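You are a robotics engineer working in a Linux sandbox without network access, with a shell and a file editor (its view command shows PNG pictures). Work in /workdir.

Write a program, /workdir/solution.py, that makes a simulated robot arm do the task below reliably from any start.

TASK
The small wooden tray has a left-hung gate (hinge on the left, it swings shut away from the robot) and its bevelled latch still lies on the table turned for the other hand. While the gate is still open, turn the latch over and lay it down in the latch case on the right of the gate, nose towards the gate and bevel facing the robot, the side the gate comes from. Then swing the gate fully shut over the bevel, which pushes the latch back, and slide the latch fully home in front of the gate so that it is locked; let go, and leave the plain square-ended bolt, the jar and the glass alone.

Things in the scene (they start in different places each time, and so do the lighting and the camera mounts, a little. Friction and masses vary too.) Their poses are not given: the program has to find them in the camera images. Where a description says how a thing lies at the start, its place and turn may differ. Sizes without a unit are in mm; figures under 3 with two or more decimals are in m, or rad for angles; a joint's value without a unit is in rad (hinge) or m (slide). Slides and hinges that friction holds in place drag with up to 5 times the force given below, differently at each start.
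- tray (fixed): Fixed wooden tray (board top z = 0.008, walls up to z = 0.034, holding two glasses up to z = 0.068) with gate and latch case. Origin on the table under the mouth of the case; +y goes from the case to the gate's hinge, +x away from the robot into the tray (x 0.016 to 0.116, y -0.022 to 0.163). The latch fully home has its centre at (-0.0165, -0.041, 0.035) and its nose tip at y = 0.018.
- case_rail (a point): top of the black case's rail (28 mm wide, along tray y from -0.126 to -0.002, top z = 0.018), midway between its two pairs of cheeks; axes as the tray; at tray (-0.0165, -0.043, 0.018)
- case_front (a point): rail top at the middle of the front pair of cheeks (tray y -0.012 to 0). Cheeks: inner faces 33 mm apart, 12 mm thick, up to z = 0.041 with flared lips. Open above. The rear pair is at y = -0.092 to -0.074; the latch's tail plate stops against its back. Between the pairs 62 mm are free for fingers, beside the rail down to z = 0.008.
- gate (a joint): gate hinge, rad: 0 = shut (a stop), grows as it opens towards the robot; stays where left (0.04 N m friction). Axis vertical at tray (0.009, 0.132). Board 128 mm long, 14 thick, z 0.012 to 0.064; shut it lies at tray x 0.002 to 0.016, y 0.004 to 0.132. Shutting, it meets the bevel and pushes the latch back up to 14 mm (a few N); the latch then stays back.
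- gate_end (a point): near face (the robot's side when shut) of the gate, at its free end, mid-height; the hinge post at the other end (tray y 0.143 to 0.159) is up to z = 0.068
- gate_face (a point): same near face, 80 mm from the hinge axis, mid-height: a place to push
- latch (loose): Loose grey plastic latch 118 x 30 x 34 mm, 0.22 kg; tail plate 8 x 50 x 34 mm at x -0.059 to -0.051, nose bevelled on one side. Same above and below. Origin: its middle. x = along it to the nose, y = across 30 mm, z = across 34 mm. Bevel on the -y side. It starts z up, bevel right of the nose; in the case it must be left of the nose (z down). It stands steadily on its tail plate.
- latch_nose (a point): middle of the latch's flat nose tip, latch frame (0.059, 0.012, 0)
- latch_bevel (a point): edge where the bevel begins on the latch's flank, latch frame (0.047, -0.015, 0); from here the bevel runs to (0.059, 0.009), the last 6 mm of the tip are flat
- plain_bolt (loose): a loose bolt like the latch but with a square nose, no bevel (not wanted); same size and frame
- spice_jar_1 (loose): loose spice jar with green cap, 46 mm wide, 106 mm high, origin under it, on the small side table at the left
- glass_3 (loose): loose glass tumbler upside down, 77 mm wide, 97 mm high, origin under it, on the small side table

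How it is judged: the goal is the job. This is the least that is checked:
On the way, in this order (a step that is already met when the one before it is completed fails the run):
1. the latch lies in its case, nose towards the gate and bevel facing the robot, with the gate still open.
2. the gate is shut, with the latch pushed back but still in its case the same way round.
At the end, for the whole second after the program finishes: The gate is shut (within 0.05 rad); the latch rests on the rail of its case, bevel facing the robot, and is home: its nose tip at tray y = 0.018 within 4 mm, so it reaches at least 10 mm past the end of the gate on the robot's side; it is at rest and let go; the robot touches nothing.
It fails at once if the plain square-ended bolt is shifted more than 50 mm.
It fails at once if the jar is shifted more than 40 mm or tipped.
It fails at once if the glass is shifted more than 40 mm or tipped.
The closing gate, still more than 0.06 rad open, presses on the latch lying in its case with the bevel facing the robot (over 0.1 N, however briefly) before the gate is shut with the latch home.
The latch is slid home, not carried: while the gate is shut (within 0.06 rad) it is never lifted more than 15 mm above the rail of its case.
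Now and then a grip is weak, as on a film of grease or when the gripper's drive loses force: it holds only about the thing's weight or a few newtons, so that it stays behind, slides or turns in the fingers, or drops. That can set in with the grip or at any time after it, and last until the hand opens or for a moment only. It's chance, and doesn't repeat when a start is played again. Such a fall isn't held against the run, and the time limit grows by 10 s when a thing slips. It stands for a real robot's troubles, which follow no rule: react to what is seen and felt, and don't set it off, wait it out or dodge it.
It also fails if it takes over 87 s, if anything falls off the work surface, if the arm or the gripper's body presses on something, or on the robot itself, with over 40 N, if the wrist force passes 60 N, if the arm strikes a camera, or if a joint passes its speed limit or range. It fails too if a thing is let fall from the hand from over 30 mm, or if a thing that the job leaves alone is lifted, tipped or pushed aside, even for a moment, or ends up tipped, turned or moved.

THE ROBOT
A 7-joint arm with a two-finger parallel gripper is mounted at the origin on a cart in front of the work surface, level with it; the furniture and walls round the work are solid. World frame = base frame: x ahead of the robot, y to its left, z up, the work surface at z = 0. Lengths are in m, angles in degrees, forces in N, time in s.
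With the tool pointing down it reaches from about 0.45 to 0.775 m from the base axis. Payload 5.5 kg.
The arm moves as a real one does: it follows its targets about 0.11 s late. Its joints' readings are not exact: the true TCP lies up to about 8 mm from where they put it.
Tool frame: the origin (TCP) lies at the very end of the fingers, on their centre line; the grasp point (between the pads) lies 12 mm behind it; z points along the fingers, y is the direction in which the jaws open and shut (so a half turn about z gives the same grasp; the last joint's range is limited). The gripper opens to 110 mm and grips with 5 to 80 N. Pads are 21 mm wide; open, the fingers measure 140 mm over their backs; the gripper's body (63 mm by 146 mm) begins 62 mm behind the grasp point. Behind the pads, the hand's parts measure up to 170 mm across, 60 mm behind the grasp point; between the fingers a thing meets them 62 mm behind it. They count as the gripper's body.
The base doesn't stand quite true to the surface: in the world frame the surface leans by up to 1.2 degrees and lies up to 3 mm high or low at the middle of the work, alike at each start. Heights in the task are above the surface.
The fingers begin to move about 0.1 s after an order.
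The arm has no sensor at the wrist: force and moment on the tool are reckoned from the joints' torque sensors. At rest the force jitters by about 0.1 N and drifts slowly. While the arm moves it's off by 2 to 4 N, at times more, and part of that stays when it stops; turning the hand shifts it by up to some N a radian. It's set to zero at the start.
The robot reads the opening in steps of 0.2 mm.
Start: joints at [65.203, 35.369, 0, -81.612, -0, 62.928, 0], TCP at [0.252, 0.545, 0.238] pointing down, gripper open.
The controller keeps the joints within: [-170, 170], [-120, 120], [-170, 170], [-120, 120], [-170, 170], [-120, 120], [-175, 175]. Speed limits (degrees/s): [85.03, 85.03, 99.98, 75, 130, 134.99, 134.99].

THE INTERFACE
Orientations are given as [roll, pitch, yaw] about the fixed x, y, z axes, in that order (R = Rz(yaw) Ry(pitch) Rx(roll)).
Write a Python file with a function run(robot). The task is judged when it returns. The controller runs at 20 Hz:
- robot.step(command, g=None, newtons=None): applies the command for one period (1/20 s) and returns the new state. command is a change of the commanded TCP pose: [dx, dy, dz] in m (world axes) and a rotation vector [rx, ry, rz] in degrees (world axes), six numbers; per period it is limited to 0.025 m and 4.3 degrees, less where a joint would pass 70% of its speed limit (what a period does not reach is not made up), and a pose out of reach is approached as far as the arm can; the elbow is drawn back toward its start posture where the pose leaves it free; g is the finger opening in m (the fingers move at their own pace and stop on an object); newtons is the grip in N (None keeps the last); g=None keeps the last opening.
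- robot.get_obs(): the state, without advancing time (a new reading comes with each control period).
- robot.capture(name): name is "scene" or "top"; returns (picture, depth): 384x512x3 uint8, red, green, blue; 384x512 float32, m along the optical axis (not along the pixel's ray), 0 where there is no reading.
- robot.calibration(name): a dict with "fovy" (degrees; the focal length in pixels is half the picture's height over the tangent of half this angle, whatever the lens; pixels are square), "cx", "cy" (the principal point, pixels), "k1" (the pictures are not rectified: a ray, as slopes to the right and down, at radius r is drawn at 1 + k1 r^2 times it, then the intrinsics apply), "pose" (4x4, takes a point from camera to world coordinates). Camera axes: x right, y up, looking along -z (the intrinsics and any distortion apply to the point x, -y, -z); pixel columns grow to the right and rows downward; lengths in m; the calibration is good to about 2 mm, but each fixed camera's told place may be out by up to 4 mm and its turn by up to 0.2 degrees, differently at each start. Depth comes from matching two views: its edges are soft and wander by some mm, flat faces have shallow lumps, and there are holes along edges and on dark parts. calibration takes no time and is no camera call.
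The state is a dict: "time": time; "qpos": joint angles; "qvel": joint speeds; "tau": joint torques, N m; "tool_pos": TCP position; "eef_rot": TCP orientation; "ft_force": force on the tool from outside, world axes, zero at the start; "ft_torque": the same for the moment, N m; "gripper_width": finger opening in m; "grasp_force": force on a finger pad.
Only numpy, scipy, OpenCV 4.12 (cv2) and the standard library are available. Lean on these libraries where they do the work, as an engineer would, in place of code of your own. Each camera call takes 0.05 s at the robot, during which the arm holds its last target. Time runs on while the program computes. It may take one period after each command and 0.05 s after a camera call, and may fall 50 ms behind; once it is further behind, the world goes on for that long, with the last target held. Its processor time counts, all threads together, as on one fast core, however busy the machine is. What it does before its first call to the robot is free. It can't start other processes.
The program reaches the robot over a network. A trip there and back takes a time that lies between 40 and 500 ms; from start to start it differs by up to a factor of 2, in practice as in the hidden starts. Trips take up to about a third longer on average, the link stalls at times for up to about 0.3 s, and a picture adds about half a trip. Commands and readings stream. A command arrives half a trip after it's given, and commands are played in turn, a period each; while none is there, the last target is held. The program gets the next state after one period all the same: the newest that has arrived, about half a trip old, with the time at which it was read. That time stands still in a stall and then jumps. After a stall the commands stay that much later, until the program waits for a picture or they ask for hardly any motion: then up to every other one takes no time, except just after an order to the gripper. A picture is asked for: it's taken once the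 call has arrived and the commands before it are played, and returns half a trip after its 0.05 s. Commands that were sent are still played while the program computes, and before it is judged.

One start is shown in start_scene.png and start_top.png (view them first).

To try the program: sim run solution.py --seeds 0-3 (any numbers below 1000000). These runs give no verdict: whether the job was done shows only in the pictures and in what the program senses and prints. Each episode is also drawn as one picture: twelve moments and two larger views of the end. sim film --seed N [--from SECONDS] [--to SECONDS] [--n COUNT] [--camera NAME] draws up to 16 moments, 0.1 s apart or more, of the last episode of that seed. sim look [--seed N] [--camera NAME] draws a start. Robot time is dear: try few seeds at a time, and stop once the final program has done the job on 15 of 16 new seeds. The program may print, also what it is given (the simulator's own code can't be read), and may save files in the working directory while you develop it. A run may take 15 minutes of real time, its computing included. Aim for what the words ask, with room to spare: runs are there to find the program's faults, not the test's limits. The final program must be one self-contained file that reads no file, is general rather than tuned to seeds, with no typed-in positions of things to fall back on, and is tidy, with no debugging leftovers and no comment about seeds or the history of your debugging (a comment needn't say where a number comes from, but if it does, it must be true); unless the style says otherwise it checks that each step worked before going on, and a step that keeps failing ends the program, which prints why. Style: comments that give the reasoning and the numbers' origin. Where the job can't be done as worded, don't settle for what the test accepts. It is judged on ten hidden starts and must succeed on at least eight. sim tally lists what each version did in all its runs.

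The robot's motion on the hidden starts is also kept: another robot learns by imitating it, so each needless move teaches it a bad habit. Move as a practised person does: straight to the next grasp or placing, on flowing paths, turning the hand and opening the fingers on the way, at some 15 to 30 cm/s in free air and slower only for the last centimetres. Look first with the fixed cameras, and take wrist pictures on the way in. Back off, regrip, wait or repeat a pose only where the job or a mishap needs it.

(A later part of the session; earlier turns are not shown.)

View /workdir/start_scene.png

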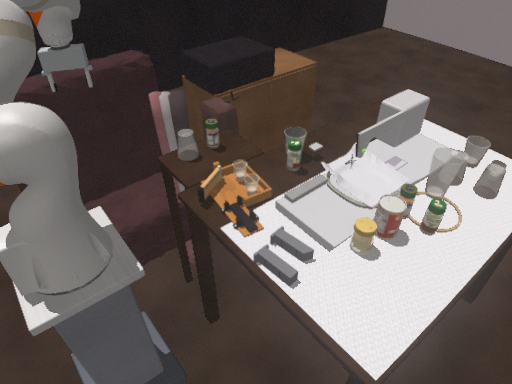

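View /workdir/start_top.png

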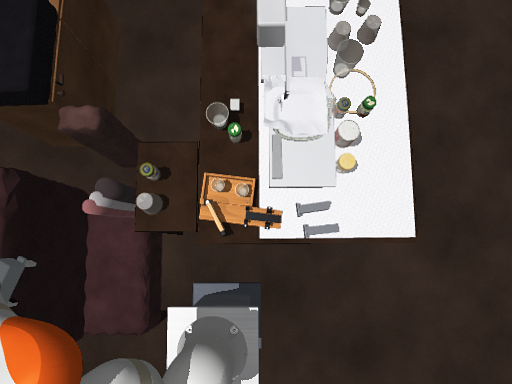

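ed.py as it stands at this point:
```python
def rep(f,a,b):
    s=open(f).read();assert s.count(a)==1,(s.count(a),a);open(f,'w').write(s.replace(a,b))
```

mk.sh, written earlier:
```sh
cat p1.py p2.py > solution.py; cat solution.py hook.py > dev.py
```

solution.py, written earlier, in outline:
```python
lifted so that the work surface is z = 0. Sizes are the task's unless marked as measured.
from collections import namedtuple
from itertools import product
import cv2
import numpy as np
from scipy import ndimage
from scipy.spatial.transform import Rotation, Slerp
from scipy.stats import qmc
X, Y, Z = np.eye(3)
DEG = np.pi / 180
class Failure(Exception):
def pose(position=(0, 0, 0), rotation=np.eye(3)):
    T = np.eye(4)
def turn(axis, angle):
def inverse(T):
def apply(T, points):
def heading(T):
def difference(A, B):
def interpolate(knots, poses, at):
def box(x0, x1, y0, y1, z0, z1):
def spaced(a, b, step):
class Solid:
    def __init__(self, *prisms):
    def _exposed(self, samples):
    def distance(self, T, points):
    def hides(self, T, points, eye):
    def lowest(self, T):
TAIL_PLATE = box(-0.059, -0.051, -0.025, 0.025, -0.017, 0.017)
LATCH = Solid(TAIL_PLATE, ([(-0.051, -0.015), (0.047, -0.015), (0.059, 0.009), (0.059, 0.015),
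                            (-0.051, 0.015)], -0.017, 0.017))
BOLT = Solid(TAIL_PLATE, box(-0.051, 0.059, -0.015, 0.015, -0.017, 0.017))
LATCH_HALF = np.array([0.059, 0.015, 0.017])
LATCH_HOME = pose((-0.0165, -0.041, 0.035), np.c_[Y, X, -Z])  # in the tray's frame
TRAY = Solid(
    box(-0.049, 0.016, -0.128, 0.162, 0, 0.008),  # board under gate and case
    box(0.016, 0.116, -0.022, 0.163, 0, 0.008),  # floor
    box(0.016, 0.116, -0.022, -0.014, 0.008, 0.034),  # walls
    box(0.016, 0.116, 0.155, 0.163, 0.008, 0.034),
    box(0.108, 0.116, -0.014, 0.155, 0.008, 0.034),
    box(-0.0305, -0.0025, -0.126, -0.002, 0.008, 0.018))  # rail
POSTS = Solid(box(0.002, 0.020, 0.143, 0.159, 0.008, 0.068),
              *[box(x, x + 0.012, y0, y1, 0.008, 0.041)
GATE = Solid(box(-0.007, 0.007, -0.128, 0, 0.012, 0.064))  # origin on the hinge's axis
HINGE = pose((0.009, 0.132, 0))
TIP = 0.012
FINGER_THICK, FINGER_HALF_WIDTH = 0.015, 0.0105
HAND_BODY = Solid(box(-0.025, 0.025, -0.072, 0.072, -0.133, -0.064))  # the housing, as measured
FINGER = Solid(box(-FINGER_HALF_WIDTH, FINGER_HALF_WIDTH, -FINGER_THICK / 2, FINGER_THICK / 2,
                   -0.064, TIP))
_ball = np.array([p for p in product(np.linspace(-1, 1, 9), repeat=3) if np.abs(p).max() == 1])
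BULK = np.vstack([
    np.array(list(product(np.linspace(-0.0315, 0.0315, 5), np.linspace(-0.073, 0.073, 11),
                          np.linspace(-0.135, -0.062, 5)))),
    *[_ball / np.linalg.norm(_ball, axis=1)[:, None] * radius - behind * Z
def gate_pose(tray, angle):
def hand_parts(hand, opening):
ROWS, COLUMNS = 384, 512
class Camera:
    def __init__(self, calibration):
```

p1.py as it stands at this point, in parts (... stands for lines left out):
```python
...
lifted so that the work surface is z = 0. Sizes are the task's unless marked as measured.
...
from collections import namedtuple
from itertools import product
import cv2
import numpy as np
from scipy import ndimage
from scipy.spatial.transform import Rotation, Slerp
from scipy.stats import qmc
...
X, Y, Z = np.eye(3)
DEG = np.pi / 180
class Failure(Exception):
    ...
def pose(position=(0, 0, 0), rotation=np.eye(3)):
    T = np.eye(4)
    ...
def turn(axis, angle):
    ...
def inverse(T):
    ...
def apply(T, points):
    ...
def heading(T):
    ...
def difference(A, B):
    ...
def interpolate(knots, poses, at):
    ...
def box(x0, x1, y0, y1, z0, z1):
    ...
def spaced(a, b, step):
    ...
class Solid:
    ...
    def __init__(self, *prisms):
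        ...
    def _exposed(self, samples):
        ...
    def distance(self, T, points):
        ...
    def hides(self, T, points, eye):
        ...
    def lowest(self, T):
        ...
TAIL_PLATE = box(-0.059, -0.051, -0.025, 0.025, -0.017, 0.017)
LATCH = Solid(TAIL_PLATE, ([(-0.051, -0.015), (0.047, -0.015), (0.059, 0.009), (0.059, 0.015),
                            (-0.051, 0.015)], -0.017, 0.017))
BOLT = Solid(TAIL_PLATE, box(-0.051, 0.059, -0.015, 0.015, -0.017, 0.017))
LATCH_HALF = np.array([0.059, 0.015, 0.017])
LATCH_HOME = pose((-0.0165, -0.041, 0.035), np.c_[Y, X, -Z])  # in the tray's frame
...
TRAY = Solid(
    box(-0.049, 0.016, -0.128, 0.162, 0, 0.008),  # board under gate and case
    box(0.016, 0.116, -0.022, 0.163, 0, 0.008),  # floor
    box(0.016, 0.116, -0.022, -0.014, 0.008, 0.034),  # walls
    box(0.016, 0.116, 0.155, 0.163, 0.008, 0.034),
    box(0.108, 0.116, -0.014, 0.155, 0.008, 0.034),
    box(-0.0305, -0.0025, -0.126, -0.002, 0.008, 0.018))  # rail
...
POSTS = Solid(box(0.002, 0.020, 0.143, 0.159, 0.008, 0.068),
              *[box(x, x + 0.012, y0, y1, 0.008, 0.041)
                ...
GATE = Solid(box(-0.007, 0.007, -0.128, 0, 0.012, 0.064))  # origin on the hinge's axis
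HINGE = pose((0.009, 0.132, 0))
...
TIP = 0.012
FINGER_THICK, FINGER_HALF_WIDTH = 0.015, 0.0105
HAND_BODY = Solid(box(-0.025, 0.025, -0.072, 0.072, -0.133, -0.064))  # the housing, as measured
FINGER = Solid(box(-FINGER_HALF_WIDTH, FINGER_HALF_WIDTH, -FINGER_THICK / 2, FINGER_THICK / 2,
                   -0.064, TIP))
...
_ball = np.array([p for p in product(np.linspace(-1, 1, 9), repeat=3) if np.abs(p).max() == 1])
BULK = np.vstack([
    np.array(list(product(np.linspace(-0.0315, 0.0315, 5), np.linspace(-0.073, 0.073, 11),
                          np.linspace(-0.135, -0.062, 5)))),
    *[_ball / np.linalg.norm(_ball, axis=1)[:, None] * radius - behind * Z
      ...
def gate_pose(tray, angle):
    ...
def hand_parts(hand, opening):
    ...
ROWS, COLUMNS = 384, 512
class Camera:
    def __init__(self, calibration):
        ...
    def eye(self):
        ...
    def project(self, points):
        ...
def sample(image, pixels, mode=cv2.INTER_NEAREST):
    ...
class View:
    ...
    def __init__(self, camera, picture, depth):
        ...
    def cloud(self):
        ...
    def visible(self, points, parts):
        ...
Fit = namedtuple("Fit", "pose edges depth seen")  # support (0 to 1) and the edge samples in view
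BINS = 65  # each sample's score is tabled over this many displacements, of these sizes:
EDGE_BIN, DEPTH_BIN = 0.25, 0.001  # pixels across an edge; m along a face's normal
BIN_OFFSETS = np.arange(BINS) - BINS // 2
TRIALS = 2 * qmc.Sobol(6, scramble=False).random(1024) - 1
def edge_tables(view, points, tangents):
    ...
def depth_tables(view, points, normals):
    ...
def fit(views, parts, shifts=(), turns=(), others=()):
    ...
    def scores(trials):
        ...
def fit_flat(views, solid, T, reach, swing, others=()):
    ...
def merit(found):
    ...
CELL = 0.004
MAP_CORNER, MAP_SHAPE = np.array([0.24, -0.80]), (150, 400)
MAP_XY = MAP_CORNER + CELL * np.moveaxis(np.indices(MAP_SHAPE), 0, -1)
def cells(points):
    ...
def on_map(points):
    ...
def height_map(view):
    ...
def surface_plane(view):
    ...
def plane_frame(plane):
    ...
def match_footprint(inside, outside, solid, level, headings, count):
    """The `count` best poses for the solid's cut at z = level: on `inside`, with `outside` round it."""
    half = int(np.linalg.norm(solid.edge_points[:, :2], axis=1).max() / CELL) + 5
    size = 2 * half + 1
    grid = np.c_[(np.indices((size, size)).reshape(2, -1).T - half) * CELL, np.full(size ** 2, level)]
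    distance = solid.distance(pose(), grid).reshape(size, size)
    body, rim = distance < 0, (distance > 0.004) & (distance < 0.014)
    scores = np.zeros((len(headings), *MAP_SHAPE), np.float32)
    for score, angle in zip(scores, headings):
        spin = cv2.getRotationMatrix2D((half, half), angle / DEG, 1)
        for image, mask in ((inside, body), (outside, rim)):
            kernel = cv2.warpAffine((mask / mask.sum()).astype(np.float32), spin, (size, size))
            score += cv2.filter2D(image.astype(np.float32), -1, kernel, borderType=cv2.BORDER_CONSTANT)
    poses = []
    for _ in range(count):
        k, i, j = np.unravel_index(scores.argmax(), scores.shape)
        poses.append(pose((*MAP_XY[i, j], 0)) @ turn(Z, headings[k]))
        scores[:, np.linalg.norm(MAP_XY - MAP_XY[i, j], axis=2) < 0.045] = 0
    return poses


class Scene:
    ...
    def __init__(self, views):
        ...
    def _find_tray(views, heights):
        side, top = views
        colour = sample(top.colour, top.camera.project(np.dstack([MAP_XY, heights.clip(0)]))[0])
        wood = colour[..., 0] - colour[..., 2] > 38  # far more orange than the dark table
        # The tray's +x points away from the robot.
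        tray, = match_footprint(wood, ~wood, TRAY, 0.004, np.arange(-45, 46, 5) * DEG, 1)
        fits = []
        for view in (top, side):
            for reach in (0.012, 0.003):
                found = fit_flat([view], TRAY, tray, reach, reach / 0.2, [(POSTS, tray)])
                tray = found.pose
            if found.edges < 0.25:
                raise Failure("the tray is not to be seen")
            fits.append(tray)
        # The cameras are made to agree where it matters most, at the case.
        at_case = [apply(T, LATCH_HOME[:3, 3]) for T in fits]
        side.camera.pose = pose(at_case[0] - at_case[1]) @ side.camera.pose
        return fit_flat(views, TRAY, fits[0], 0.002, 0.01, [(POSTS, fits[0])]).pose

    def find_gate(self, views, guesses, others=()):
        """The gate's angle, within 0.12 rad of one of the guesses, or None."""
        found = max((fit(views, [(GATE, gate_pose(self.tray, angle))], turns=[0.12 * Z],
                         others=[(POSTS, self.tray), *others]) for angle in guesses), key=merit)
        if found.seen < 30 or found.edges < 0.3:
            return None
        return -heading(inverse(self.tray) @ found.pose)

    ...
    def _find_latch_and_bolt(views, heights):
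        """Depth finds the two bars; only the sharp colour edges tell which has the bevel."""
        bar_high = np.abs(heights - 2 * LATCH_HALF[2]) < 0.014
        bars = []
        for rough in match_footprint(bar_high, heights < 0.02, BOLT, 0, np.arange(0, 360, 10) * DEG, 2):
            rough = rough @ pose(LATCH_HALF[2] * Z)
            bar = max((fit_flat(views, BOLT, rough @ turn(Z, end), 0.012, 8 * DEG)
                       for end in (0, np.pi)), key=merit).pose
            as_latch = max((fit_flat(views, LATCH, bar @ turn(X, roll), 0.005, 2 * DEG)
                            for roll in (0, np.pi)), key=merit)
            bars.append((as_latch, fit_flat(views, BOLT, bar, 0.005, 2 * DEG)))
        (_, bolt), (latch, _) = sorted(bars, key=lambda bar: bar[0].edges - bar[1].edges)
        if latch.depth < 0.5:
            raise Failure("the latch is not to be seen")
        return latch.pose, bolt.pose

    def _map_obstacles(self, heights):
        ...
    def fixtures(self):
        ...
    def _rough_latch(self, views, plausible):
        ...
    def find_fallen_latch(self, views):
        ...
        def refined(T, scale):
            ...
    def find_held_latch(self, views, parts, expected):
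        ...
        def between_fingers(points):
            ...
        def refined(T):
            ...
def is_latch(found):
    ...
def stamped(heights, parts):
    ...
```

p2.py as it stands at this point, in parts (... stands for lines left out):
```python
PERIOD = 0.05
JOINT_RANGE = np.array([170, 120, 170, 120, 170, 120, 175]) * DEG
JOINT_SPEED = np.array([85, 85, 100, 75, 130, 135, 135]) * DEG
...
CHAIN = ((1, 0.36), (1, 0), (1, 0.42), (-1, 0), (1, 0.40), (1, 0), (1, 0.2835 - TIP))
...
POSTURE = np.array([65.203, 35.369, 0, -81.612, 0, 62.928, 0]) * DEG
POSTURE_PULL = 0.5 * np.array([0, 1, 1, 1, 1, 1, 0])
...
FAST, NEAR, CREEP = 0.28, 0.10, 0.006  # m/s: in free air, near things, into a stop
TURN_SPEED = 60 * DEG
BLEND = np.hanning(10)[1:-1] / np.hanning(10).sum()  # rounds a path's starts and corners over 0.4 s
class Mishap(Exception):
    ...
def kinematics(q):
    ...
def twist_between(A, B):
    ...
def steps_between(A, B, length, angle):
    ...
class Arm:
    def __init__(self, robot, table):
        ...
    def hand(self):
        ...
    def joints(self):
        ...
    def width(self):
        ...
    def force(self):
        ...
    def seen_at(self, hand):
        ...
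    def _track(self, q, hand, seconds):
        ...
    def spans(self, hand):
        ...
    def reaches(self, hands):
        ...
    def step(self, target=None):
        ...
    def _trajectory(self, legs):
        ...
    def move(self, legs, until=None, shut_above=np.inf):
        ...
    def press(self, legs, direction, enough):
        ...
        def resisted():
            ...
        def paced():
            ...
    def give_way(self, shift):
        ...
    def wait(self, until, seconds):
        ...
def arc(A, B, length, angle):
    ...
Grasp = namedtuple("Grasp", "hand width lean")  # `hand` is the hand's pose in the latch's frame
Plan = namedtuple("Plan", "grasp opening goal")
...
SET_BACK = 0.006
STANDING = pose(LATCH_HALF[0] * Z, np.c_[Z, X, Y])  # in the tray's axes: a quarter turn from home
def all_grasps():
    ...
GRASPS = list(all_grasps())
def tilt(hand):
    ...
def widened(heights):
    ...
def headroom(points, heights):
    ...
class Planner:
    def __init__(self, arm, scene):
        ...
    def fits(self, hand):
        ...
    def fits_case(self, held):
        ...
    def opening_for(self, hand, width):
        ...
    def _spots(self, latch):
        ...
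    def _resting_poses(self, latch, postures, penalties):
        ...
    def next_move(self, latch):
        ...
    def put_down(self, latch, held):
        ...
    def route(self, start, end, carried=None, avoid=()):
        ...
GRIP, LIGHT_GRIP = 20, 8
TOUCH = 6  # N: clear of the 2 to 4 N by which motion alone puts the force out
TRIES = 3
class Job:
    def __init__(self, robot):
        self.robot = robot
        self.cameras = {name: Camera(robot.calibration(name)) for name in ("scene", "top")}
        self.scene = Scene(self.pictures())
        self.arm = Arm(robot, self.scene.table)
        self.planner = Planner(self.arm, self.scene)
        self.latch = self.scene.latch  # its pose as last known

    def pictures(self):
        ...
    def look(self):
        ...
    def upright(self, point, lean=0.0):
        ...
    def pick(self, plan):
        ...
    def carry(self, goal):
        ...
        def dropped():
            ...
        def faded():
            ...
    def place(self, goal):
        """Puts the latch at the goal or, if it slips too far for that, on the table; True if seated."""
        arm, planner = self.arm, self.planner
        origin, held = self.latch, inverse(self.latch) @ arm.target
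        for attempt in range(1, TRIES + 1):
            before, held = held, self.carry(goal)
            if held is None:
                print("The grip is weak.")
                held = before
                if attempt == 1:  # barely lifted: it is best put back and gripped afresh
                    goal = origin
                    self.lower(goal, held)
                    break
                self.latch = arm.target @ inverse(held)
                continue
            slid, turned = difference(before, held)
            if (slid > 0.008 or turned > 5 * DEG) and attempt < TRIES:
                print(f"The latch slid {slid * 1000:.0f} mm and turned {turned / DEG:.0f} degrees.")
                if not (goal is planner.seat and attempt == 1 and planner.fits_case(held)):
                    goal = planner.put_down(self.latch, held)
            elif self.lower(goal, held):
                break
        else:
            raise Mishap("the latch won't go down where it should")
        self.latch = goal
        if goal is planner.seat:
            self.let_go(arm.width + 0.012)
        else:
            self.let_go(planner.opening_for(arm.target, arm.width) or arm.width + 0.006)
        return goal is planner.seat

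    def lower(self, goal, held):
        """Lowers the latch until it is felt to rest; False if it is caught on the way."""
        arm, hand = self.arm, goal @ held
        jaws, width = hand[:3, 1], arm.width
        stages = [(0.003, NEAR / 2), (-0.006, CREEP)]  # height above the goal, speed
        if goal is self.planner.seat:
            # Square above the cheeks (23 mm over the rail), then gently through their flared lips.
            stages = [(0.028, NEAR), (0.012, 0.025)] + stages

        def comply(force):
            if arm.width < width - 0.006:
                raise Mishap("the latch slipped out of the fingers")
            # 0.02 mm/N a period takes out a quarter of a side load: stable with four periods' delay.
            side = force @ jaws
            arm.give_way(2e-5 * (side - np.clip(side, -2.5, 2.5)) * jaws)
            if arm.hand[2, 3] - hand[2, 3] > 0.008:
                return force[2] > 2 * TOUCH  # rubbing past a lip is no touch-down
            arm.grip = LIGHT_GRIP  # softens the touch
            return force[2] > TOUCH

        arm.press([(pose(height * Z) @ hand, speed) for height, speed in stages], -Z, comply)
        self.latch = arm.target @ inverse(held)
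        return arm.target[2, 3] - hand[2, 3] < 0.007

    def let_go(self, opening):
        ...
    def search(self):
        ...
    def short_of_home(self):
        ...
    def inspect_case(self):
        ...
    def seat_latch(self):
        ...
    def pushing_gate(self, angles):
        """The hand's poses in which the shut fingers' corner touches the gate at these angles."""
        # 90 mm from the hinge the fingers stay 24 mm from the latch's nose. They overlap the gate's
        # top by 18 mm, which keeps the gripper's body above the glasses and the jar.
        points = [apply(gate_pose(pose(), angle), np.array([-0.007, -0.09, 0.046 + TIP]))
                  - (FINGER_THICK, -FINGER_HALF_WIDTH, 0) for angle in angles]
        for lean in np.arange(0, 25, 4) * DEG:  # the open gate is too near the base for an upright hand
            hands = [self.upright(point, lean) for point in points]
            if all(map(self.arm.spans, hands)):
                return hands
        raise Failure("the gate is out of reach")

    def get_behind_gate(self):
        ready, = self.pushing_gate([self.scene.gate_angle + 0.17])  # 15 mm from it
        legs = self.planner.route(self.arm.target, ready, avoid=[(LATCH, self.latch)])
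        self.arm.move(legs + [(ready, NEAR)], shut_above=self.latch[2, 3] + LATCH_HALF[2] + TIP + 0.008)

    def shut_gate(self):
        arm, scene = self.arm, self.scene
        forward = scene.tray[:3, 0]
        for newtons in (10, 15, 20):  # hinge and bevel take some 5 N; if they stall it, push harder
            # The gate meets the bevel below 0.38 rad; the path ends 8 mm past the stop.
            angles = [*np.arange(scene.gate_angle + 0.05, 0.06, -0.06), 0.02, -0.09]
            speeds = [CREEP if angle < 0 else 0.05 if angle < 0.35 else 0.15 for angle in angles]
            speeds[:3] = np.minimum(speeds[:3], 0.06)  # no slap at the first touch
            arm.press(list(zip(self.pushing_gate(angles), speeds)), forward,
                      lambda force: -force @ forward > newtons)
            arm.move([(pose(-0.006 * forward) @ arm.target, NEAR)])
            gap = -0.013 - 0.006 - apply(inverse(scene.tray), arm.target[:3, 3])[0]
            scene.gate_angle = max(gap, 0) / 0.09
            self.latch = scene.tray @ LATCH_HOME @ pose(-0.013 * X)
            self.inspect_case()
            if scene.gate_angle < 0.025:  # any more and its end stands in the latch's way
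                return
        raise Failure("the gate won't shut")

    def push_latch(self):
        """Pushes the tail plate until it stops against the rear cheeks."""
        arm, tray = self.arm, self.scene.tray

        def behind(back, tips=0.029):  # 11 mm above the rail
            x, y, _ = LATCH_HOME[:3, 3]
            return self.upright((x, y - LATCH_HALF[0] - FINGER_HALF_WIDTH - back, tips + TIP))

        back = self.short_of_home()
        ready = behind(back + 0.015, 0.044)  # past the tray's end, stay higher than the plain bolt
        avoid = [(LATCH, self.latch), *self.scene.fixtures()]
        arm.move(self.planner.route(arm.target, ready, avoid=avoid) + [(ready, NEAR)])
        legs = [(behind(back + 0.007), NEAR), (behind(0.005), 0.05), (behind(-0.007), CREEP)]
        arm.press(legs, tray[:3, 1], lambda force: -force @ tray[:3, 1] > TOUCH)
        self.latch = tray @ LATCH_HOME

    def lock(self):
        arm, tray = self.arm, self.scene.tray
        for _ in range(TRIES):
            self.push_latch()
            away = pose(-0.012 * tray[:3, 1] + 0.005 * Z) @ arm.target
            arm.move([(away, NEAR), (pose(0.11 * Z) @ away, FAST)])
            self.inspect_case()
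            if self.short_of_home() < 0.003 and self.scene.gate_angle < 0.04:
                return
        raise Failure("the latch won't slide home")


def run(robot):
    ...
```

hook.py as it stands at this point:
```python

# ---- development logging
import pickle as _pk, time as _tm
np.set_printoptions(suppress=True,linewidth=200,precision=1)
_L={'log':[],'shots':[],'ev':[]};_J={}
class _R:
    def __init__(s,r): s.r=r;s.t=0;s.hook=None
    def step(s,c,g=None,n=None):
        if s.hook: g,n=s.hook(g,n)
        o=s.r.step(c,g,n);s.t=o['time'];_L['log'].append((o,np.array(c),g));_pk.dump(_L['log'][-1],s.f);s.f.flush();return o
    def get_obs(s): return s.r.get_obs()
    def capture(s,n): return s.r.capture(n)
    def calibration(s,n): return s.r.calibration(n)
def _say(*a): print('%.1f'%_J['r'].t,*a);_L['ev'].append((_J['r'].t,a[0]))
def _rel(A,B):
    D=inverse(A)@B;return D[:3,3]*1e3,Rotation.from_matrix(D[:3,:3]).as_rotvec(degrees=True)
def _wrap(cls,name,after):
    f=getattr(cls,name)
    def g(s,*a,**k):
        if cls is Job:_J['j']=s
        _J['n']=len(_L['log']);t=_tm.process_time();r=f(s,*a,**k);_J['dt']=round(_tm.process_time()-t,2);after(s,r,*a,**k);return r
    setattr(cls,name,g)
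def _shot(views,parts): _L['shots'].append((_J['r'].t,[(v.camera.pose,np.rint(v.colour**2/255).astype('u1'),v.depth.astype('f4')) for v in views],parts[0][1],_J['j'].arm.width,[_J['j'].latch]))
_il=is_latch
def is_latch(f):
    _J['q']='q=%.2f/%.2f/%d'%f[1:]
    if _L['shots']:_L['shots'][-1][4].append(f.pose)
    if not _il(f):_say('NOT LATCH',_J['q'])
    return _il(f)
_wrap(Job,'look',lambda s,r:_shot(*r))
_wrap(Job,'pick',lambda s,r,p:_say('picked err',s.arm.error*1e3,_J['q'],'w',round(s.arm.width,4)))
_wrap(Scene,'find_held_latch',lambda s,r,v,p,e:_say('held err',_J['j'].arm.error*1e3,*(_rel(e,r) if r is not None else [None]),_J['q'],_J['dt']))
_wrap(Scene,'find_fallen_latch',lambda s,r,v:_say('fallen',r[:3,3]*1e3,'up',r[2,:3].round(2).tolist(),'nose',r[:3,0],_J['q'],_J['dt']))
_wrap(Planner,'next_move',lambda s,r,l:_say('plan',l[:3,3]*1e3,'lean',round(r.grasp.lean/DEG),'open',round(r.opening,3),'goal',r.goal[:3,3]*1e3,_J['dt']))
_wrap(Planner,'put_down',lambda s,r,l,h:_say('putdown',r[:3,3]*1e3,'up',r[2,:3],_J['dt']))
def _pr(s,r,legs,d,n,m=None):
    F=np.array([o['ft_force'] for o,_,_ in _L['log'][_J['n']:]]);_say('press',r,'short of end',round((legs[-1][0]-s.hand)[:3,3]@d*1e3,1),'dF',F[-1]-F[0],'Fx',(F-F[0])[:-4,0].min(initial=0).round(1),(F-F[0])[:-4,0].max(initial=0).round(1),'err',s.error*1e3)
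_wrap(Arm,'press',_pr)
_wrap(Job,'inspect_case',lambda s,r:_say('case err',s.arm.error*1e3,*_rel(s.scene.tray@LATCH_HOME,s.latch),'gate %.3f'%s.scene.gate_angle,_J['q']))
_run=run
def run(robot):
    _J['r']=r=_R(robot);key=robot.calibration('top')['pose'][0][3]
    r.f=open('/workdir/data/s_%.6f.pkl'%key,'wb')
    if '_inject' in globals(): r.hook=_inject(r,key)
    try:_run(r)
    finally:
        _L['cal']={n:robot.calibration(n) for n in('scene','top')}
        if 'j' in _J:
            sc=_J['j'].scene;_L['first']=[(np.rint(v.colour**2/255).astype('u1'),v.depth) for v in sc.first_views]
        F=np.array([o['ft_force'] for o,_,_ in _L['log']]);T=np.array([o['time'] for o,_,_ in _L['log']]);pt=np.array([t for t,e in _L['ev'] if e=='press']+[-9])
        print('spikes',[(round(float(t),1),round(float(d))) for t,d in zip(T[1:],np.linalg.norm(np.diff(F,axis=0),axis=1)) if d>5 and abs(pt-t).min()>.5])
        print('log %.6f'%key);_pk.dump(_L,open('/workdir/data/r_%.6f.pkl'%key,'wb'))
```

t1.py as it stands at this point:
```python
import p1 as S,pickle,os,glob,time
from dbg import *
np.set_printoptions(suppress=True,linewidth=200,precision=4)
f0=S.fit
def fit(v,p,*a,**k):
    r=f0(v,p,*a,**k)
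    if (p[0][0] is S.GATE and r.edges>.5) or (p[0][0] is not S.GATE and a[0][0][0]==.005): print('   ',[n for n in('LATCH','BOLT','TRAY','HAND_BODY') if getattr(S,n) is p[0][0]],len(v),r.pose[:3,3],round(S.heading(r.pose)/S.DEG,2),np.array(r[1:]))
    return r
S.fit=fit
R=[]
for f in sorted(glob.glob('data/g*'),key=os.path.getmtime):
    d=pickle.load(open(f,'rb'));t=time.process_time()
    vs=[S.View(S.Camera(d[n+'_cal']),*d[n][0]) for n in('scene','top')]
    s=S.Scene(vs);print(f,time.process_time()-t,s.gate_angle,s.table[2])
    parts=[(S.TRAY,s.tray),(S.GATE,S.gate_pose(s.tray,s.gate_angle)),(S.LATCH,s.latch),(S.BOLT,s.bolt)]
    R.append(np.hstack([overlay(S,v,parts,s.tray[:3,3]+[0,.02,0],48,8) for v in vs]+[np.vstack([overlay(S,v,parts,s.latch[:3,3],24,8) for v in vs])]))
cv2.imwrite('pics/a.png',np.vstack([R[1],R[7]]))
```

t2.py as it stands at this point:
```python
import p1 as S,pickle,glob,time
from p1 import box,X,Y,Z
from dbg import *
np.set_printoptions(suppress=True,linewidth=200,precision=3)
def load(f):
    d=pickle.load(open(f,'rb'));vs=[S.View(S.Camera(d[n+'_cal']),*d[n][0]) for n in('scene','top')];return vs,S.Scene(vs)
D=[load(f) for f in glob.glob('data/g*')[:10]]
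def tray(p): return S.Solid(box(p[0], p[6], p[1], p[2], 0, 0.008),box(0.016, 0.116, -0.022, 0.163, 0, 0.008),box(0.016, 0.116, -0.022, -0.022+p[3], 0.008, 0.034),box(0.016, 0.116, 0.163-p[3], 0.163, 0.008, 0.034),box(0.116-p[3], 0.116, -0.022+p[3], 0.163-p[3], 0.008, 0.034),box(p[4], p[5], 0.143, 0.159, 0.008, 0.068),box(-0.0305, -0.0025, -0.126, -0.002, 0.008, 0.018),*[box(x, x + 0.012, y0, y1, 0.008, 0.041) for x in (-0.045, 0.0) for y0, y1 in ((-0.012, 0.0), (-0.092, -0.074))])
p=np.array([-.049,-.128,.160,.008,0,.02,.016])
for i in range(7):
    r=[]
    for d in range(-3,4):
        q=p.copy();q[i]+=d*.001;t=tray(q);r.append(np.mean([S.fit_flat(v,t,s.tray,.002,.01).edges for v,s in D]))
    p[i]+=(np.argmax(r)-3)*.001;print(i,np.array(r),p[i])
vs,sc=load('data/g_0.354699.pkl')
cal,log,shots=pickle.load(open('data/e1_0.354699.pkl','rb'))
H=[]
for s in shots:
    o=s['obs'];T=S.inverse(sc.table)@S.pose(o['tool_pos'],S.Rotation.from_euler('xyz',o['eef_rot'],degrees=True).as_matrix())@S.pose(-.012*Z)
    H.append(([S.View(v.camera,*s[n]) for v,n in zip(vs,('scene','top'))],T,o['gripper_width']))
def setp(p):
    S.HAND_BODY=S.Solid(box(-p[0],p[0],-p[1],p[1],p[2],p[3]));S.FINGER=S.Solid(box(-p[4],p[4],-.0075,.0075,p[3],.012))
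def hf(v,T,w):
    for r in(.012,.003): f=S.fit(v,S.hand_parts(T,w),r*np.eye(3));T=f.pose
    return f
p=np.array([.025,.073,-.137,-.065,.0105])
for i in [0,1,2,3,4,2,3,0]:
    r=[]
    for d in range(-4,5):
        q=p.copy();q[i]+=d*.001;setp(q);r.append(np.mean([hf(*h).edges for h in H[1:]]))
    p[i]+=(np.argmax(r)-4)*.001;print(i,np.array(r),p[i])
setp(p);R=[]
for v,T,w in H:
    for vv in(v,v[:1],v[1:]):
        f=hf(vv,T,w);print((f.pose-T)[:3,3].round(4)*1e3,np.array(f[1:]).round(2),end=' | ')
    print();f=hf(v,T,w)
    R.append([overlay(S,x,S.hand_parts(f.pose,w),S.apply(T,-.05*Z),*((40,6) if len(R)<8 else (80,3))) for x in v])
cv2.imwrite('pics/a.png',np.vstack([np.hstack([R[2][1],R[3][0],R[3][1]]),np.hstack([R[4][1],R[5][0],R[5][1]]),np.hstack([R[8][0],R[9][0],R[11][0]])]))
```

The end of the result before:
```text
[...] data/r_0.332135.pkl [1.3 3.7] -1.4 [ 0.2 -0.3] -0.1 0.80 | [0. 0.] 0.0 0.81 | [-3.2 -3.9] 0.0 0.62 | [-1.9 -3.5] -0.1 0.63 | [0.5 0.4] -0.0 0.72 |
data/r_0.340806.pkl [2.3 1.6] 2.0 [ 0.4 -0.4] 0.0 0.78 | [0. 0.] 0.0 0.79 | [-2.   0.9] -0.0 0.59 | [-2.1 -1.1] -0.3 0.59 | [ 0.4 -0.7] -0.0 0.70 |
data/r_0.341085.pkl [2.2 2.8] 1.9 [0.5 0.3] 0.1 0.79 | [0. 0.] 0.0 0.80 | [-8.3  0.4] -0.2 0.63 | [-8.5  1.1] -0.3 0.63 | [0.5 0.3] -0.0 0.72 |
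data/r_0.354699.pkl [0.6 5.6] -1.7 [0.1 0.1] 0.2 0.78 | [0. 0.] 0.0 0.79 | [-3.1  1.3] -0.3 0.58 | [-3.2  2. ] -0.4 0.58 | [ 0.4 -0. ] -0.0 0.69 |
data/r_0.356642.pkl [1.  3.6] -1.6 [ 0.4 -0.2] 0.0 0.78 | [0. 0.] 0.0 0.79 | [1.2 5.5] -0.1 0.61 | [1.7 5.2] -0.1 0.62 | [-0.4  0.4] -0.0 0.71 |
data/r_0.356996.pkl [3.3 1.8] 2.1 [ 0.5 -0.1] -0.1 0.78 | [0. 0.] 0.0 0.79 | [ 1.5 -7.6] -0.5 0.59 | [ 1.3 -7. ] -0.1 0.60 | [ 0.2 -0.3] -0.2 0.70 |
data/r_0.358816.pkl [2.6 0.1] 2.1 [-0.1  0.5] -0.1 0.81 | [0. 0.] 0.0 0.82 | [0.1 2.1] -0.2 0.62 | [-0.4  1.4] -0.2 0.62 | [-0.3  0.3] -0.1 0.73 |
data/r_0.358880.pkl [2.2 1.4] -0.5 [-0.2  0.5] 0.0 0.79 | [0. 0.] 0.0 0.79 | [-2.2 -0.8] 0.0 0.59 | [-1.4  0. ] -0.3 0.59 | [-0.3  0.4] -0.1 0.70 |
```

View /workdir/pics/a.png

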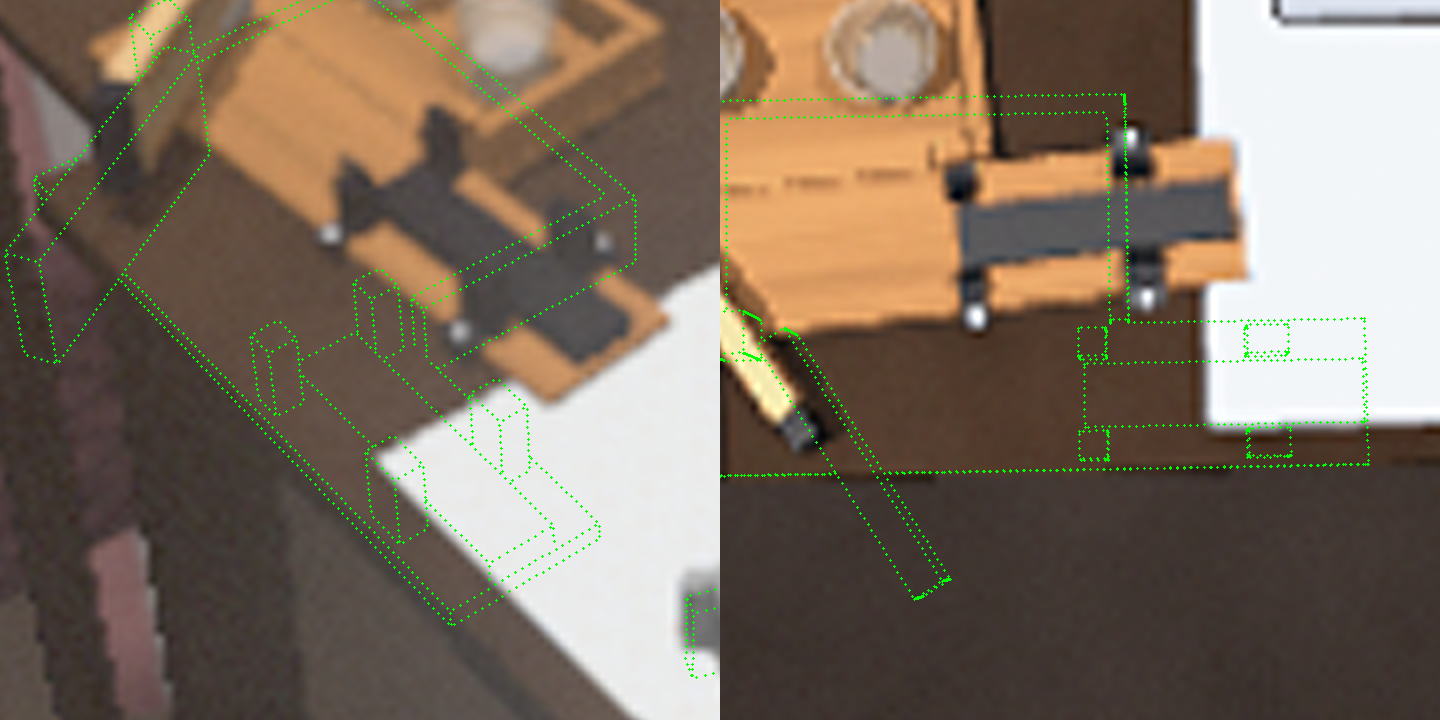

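```bash
cd /workdir; python3 - <<'E'
from ed import rep
f='p1.py'
rep(f,"""        wood = colour[..., 0] - colour[..., 2] > 38  # far more orange than the dark table
        # The tray's +x points away from the robot.
        tray, = match_footprint(wood, ~wood, TRAY""","""        # In any light the tray is more orange than what is round it. Its +x is away from the robot.
        orange = (colour[..., 0] - colour[..., 2]) * (np.abs(heights) < 0.08)
        tray, = match_footprint(orange, -orange, TRAY""")
rep(f,"""        for view in (top, side):
            for reach in (0.012, 0.003):
                found = fit_flat([view], TRAY, tray, reach, reach / 0.2, [(POSTS, tray)])
                tray = found.pose
            if found.edges < 0.25:
""","""        # The side camera may disagree with the top one by twice 8 mm, but hardly in heading.
        for view, first_search in ((top, (0.012, 4 * DEG)), (side, (0.016, 0.3 * DEG))):
            for reach, swing in (first_search, (0.003, 0.8 * DEG)):
                found = fit_flat([view], TRAY, tray, reach, swing, [(POSTS, tray)])
                tray = found.pose
            if found.edges < 0.45:  # true fits score 0.55 to 0.8, chance ones under 0.4
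""")
rep(f,"""on `inside`, with `outside` round it.""","""most `inside` in it, `outside` round it.""")
rep(f,'''"""The `count` best poses for the solid's cut at z = level:''','''"""The best poses for the solid's cut at z = level:''')
rep(f,"""        (_, bolt), (latch, _) = sorted(bars, key=lambda bar: bar[0].edges - bar[1].edges)
        if latch.depth < 0.5:
            raise Failure("the latch is not to be seen")
""","""        (bevelled, bolt), (latch, square) = sorted(bars, key=lambda bar: bar[0].edges - bar[1].edges)
        if not is_latch(latch) or latch.edges < square.edges or bolt.edges < bevelled.edges:
            raise Failure("can't tell the latch from the plain bolt")
""")
rep(f,"found.seen < 30 or found.edges < 0.3:","found.seen < 30 or found.edges < 0.35:")
f='p2.py'
rep(f,"""        self.cameras = {name: Camera(robot.calibration(name)) for name in ("scene", "top")}
        self.scene = Scene(self.pictures())
""","""        for attempt in range(1, TRIES + 1):
            self.cameras = {name: Camera(robot.calibration(name)) for name in ("scene", "top")}
            try:
                self.scene = Scene(self.pictures())
                break
            except Failure:
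                if attempt == TRIES:
                    raise
""")
rep(f,"""        stages = [(0.003, NEAR / 2), (-0.006, CREEP)]  # height above the goal, speed""","""        stages = [(0.005, NEAR / 2), (-0.006, CREEP)]  # height above the goal, speed""")
rep(f,"(0.012, 0.025)] + stages","(0.012, 0.025), (0.002, NEAR / 2), (-0.008, CREEP)]")
rep(f,"(behind(0.005), 0.05)","(behind(0.006), 0.05)")
s=open(f).read()
a=s.index("    def shut_gate(");b=s.index("    def push_latch(")
s=s[:a]+'''    def shut_gate(self):
        arm, scene = self.arm, self.scene
        forward = scene.tray[:3, 0]
        for newtons in (10, 15, 20):  # hinge and bevel take some 5 N; if they stall it, push harder
            # The gate meets the bevel below 0.38 rad; the path ends 8 mm past the stop.
            angles = [*np.arange(scene.gate_angle + 0.05, 0.08, -0.06), 0.03, -0.09]
            speeds = [CREEP if angle < 0 else 0.05 if angle < 0.35 else 0.15 for angle in angles]
            speeds[:3] = np.minimum(speeds[:3], 0.06)  # no slap at the first touch
            *hands, shut = self.pushing_gate([*angles, 0])
            stopped = arm.press(list(zip(hands, speeds)), forward, lambda force: -force @ forward > newtons)
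            scene.gate_angle = felt_angle = max((shut - arm.hand)[:3, 3] @ forward, 0) / PUSH_RADIUS
            arm.move([(pose(-0.006 * forward) @ arm.target, NEAR)])
            self.latch = scene.tray @ LATCH_HOME @ pose(-0.012 * X)
            self.inspect_case()
            # Touch and sight are each good to about 0.02 rad. The proof is that the latch goes home.
            if stopped and (felt_angle + scene.gate_angle) / 2 < 0.04:
                return
        raise Failure("the gate won't shut")

'''+s[b:]
open(f,'w').write(s)
rep(f,"TRIES = 3\n","PUSH_RADIUS = 0.09  # from the gate's hinge: here the fingers stay 24 mm from the latch's nose\nTRIES = 3\n")
rep(f,"""        # 90 mm from the hinge the fingers stay 24 mm from the latch's nose. They overlap the gate's
        # top by 18 mm, which keeps the gripper's body above the glasses and the jar.
""","""        # The tips are only 18 mm below the gate's top, to keep the gripper's body above glass and jar.
""")
rep(f,"[-0.007, -0.09, 0.046","[-0.007, -PUSH_RADIUS, 0.046")
rep(f,"""            if self.short_of_home() < 0.003 and self.scene.gate_angle < 0.04:
                return
""","""            if self.short_of_home() < 0.003 and self.scene.gate_angle < 0.05:
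                return
            if self.short_of_home() > 0.008:  # its nose has run against the end of the gate
                self.get_behind_gate()
                self.shut_gate()
""")
rep('hook.py',"        print('spikes',","        if len(F)>1:print('spikes',")
rep('hook.py',"_run=run","""_f0=fit
def fit(v,p,*a,**k):
    r=_f0(v,p,*a,**k)
    if p[0][0] is GATE:_J['g']=max(_J.get('g',0),round(float(r.edges),2))
    return r
_run=run""")
rep('hook.py',"'gate %.3f'%s.scene.gate_angle,","'gate %.3f'%s.scene.gate_angle,_J.pop('g'),")
E
sh mk.sh; for s in $(seq 34 90); do sim look --seed $s --camera top >/dev/null; done; mv pics/look_* looks/; OMP_NUM_THREADS=1 python3 - <<'E'
import solution as S,pickle,glob,allf
from solution import *
cal=pickle.load(open('data/g_0.354699.pkl','rb'))['top_cal'];cam=Camera(cal);E=[]
for f in sorted(glob.glob('looks/look_??.png')):
    top=View(cam,cv2.imread(f)[...,::-1],np.zeros((384,512),'f4'));heights=np.full(MAP_SHAPE,.015)
    colour = sample(top.colour, top.camera.project(np.dstack([MAP_XY, heights]))[0]);o=colour[...,0]-colour[...,2]
    t,=match_footprint(o,-o,TRAY,.004,np.arange(-45,46,5)*DEG,1)
    for r,s in((.012,4),(.003,.8)):ft=fit_flat([top],TRAY,t,r,s*DEG,[(POSTS,t)]);t=ft.pose
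    E.append((round(float(ft.edges),2),f[11:13]))
print(len(E),sorted(E)[:8])
for f,vs in allf.firsts():
    sc=Scene(vs);print(f[5:15],round(sc.latch[2,2]),'%.2f %.2f'%(fit_flat(vs,LATCH,sc.latch,.001,.001).edges,fit_flat(vs,TRAY,sc.tray,.001,.001).edges),end='; ')
E
```

```text
73 [(0.69, '73'), (0.7, '17'), (0.7, '63'), (0.71, '71'), (0.72, '61'), (0.72, '62'), (0.73, '10'), (0.73, '11')]
g_0.325959 1 0.67 0.67; g_0.328632 1 0.70 0.69; g_0.331043 1 0.75 0.72; g_0.331214 1 0.71 0.68; g_0.335050 1 0.67 0.70; g_0.336604 1 0.74 0.69; g_0.337737 1 0.75 0.69; g_0.341085 1 0.70 0.71; g_0.343176 1 0.73 0.71; g_0.349648 1 0.70 0.72; g_0.354465 1 0.69 0.69; g_0.354696 1 0.72 0.71; g_0.354699 1 0.70 0.68; g_0.356642 1 0.68 0.69; g_0.356780 1 0.71 0.69; g_0.356996 1 0.66 0.69; g_0.359355 1 0.72 0.69; r_0.328535 1 0.74 0.71; r_0.332135 1 0.70 0.71; r_0.340806 1 0.69 0.68; r_0.341085 1 0.70 0.71; r_0.354699 1 0.70 0.68; r_0.356642 1 0.67 0.69; r_0.356996 1 0.66 0.69; r_0.358816 1 0.66 0.71; r_0.358880 1 0.73 0.68;
```

```bash
cd /workdir; cat > inj.sh <<'E'
# seed pick delay steps opening
cat dev.py > inj.py; cat >> inj.py <<F
def _inject(r,key):
    n=[0]
    def h(g,N):
        p=[t for t,e in _L['ev'] if e=='picked err']
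        if len(p)==$2 and r.t>p[-1]+$3 and n[0]<$4:
            n[0]+=1;return $5,N
        return g,N
    return h
F
sim run inj.py --seeds $1 | grep -v "^1 run"
E
sh inj.sh 8 1 1.2 4 0.034; sh inj.sh 12 2 1.2 4 0.034; sh inj.sh 15 2 2.0 4 0.034; sh inj.sh 17 1 0.9 2 0.0305
```

```text
seed 8: ran (35.25 s, 1.07 s of it while the program computed)
  peaks (forces smoothed over 0.04 s; joint_speed as a share of its limit): {'wrist_N': 18.19, 'joint_speed': 0.61}
  printed:
    0.0 plan [ 423.2 -364.    17. ] lean 40 open 0.06 goal [ 448. -336.   59.] 0.02
    7.3 picked err [-2.9  3.8 -5.6] q=0.72/0.68/191 w 0.0301
    9.8 held err [-5.3  1.1 -0.6] [-19.9  -0.  -11.6] [ 0.  21.1  0. ] q=0.60/0.80/231 0.06
    The latch slid 21 mm and turned 21 degrees.
    9.8 putdown [ 448. -336.   59.] up [ 1.  0. -0.] 0.0
    11.1 held err [-3.9  1.  -1.9] [ 2.3  0.  -0.7] [ 0.  -0.2 -0. ] q=0.58/0.87/256 0.05
    12.9 press True short of end 6.3 dF [-0.9  1.2 11.3] Fx -1.3 0.8 err [-3.9  1.  -1.9]
    13.1 plan [ 448. -336.   59.] lean 30 open 0.055 goal [ 478.9 -100.2   35. ] 0.02
    17.5 picked err [-2.4  1.7 -6. ] q=0.69/0.37/122 w 0.0299
    20.4 held err [-5.5  0.6 -1.3] [-3.1  0.  -1.8] [-0.   0.4  0. ] q=0.68/0.66/218 0.05
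    22.9 press True short of end 6.2 dF [-2.8  2.  16.9] Fx -0.5 4.1 err [-5.7  0.6 -1.3]
    25.1 case err [-3.7 -0.5 -1.2] [-5.1  0.3  2.2] [-0.   0.1 -0. ] gate 1.030 0.63 q=0.72/0.72/285
    28.5 press True short of end 5.1 dF [-13.3  -2.7   5.4] Fx -4.4 0.5 err [-3.7 -0.5 -1.2]
    29.0 case err [-2.9  1.  -3.1] [-12.8   0.9   2.4] [-0.   1.1 -0. ] gate 0.012 0.45 q=0.67/0.78/227
    32.7 press True short of end 9.0 dF [ 0.3 -8.7 -2.1] Fx 0.0 2.0 err [-2.9  1.  -3.1]
    33.6 case err [-2.   2.1 -4.1] [0.9 0.2 2.1] [-0.   1.4 -0. ] gate 0.006 0.73 q=0.70/0.76/186
    The gate is shut and the latch is home.
    spikes [(2.5, 7), (10.4, 6), (14.9, 5), (17.5, 6)]
    log 0.331214
seed 8 drawn, picture: /workdir/pics/film_35_8.png
seed 12: ran (37.71 s, 1.05 s of it while the program computed)
  peaks (forces smoothed over 0.04 s; joint_speed as a share of its limit): {'wrist_N': 17.73, 'joint_speed': 0.65}
  printed:
    0.0 plan [ 500.7 -426.6   17. ] lean 40 open 0.06 goal [ 496. -416.   59.] 0.03
    8.7 picked err [-2.5  5.7 -2.9] q=0.74/0.73/233 w 0.0301
    11.1 held err [-4.8  5.  -1.9] [1.  0.  1.5] [ 0.   0.1 -0. ] q=0.68/0.76/256 0.06
    12.9 press True short of end 7.1 dF [0.3 2.1 8. ] Fx -0.6 1.2 err [-4.8  5.  -1.9]
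    13.2 plan [ 496. -416.   59.] lean 30 open 0.06 goal [468.2 -97.   35. ] 0.02
    17.3 picked err [-1.6  5.2 -3.5] q=0.70/0.45/127 w 0.0301
    The grip is weak.
    18.1 press True short of end 11.7 dF [-6.   0.9 19.3] Fx -1.4 0.0 err [-1.6  5.1 -3.5]
    18.3 plan [ 496.2 -415.2   59. ] lean 30 open 0.06 goal [468.2 -97.   35. ] 0.02
    20.0 picked err [-2.7  5.5 -3. ] q=0.73/0.51/115 w 0.0303
    23.2 held err [-3.9  3.  -2.4] [ 1.9  0.  -0.7] [-0.   0.3  0. ] q=0.67/0.72/217 0.05
    25.9 press True short of end 4.2 dF [-2.9  6.6 16.8] Fx -1.2 7.2 err [-4.4  3.  -2.4]
    28.1 case err [-3.7  1.3 -1.3] [-6.2 -0.3  1.6] [0.  0.7 0. ] gate 0.852 0.63 q=0.74/0.72/279
    31.2 press True short of end 5.6 dF [-13.7  -0.1   6.6] Fx -4.8 0.5 err [-3.7  1.3 -1.3]
    31.7 case err [-4.2  1.8 -1.6] [-12.7   0.7   2.5] [-0.   0.4 -0. ] gate -0.003 0.41 q=0.71/0.78/264
    35.1 press True short of end 10.7 dF [ -2.2 -11.2   0.7] Fx -2.7 0.0 err [-4.2  1.8 -1.6]
    36.0 case err [-1.5  5.3 -4.7] [ 0.9 -0.6  2.5] [0.  0.9 0. ] gate 0.006 0.72 q=0.65/0.72/186
    The gate is shut and the latch is home.
    spikes [(24.7, 5), (24.8, 6), (32.8, 7), (32.9, 8)]
    log 0.337737
seed 12 drawn, picture: /workdir/pics/film_36_12.png
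seed 15: stopped at 17.59 s: the program stopped with an error, or used up its computing time (17.59 s, 0.71 s of it while the program computed)
  peaks (forces smoothed over 0.04 s; joint_speed as a share of its limit): {'wrist_N': 15.32, 'joint_speed': 0.61}
  printed:
    Traceback (most recent call last):
      File "/workdir/inj.py", line 1305, in run
        try:_run(r)
            ~~~~^^^
      File "/workdir/inj.py", line 1250, in run
        job.seat_latch()
        ~~~~~~~~~~~~~~^^
      File "/workdir/inj.py", line 1159, in seat_latch
        self.search()
        ~~~~~~~~~~~^^
      File "/workdir/inj.py", line 1117, in search
        arm.press([(pose(-drop * Z) @ arm.target, 3 * CREEP)], -Z, TOUCH)
        ~~~~~~~~~^^^^^^^^^^^^^^^^^^^^^^^^^^^^^^^^^^^^^^^^^^^^^^^^^^^^^^^^
      File "/workdir/inj.py", line 1276, in g
        _J['n']=len(_L['log']);t=_tm.process_time();r=f(s,*a,**k);_J['dt']=round(_tm.process_time()-t,2);after(s,r,*a,**k);return r
                                                      ~^^^^^^^^^^
      File "/workdir/inj.py", line 743, in press
        felt = self.move(legs, paced) or self.wait(resisted, 0.2)
               ~~~~~~~~~^^^^^^^^^^^^^
      File "/workdir/inj.py", line 716, in move
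        if until is not None and until():
                                 ~~~~~^^
      File "/workdir/inj.py", line 741, in paced
        return resisted()
      File "/workdir/inj.py", line 730, in resisted
        return enough(self.force - free)
    TypeError: 'int' object is not callable
    0.0 plan [ 435.9 -308.9   17. ] lean 40 open 0.06 goal [ 432. -304.   59.] 0.02
    6.9 picked err [-2.   7.5 -1.6] q=0.65/0.73/269 w 0.0303
    9.3 held err [-5.5  5.5 -0.4] [1.  0.  1.7] [ 0.  -0.2  0. ] q=0.63/0.79/232 0.06
    11.0 press True short of end 8.4 dF [ 1.4  0.7 18.4] Fx -0.3 1.1 err [-5.5  5.5 -0.4]
    11.2 plan [ 432. -304.   59.] lean 30 open 0.06 goal [ 483.1 -104.5   35. ] 0.02
    15.1 picked err [-1.   3.9 -4.9] q=0.69/0.50/120 w 0.0299
    Looking for the latch again: the latch slipped out of the fingers.
    spikes []
    log 0.335050
seed 15 drawn, picture: /workdir/pics/film_37_15.png
seed 17: ran (32.7 s, 0.85 s of it while the program computed)
  peaks (forces smoothed over 0.04 s; joint_speed as a share of its limit): {'wrist_N': 22.67, 'joint_speed': 0.63}
  printed:
    0.0 plan [ 513.9 -348.2   17. ] lean 40 open 0.046 goal [ 512. -352.   59.] 0.02
    7.1 picked err [ -2.2   4.8 -11.3] q=0.67/0.73/266 w 0.0303
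    9.4 held err [-4.8  4.6 -6.7] [-1.6  0.  -2.1] [-0.   0.1  0. ] q=0.59/0.82/228 0.05
    11.5 press True short of end 6.0 dF [-0.1 -0.2 11.3] Fx -0.4 1.0 err [-4.8  4.6 -6.7]
    11.7 plan [ 512. -352.   59.] lean 30 open 0.056 goal [ 492.2 -153.5   35. ] 0.02
    15.9 picked err [-2.   0.7 -9.4] q=0.64/0.53/125 w 0.0299
    18.9 held err [-6.9  3.2 -3.9] [-0.9  0.  -0.2] [-0.  -0.1 -0. ] q=0.66/0.75/210 0.05
    21.2 press True short of end 7.1 dF [-1.5  2.7 15.6] Fx -1.1 4.0 err [-7.   3.2 -3.9]
    23.3 case err [-9.   2.9 -5.6] [-3.5  0.5  1.6] [0.  1.2 0. ] gate 0.801 0.65 q=0.72/0.82/292
    25.8 press True short of end 8.4 dF [-16.6   1.9  12.3] Fx -4.0 0.1 err [-9.   2.9 -5.6]
    26.3 case err [-5.9  4.9 -7. ] [-13.2  -0.1  -0.2] [-0.   2.4 -0. ] gate -0.000 0.53 q=0.67/0.75/239
    30.1 press True short of end 7.8 dF [  0.6 -10.6  -2.1] Fx -0.3 2.2 err [-5.9  4.9 -7. ]
    31.1 case err [-5.   5.2 -7.6] [ 0.9 -0.6  0.7] [-0.   0.9 -0. ] gate 0.010 0.66 q=0.70/0.86/205
    The gate is shut and the latch is home.
    spikes [(15.9, 7), (16.0, 6)]
    log 0.354465
seed 17 drawn, picture: /workdir/pics/film_38_17.png
```

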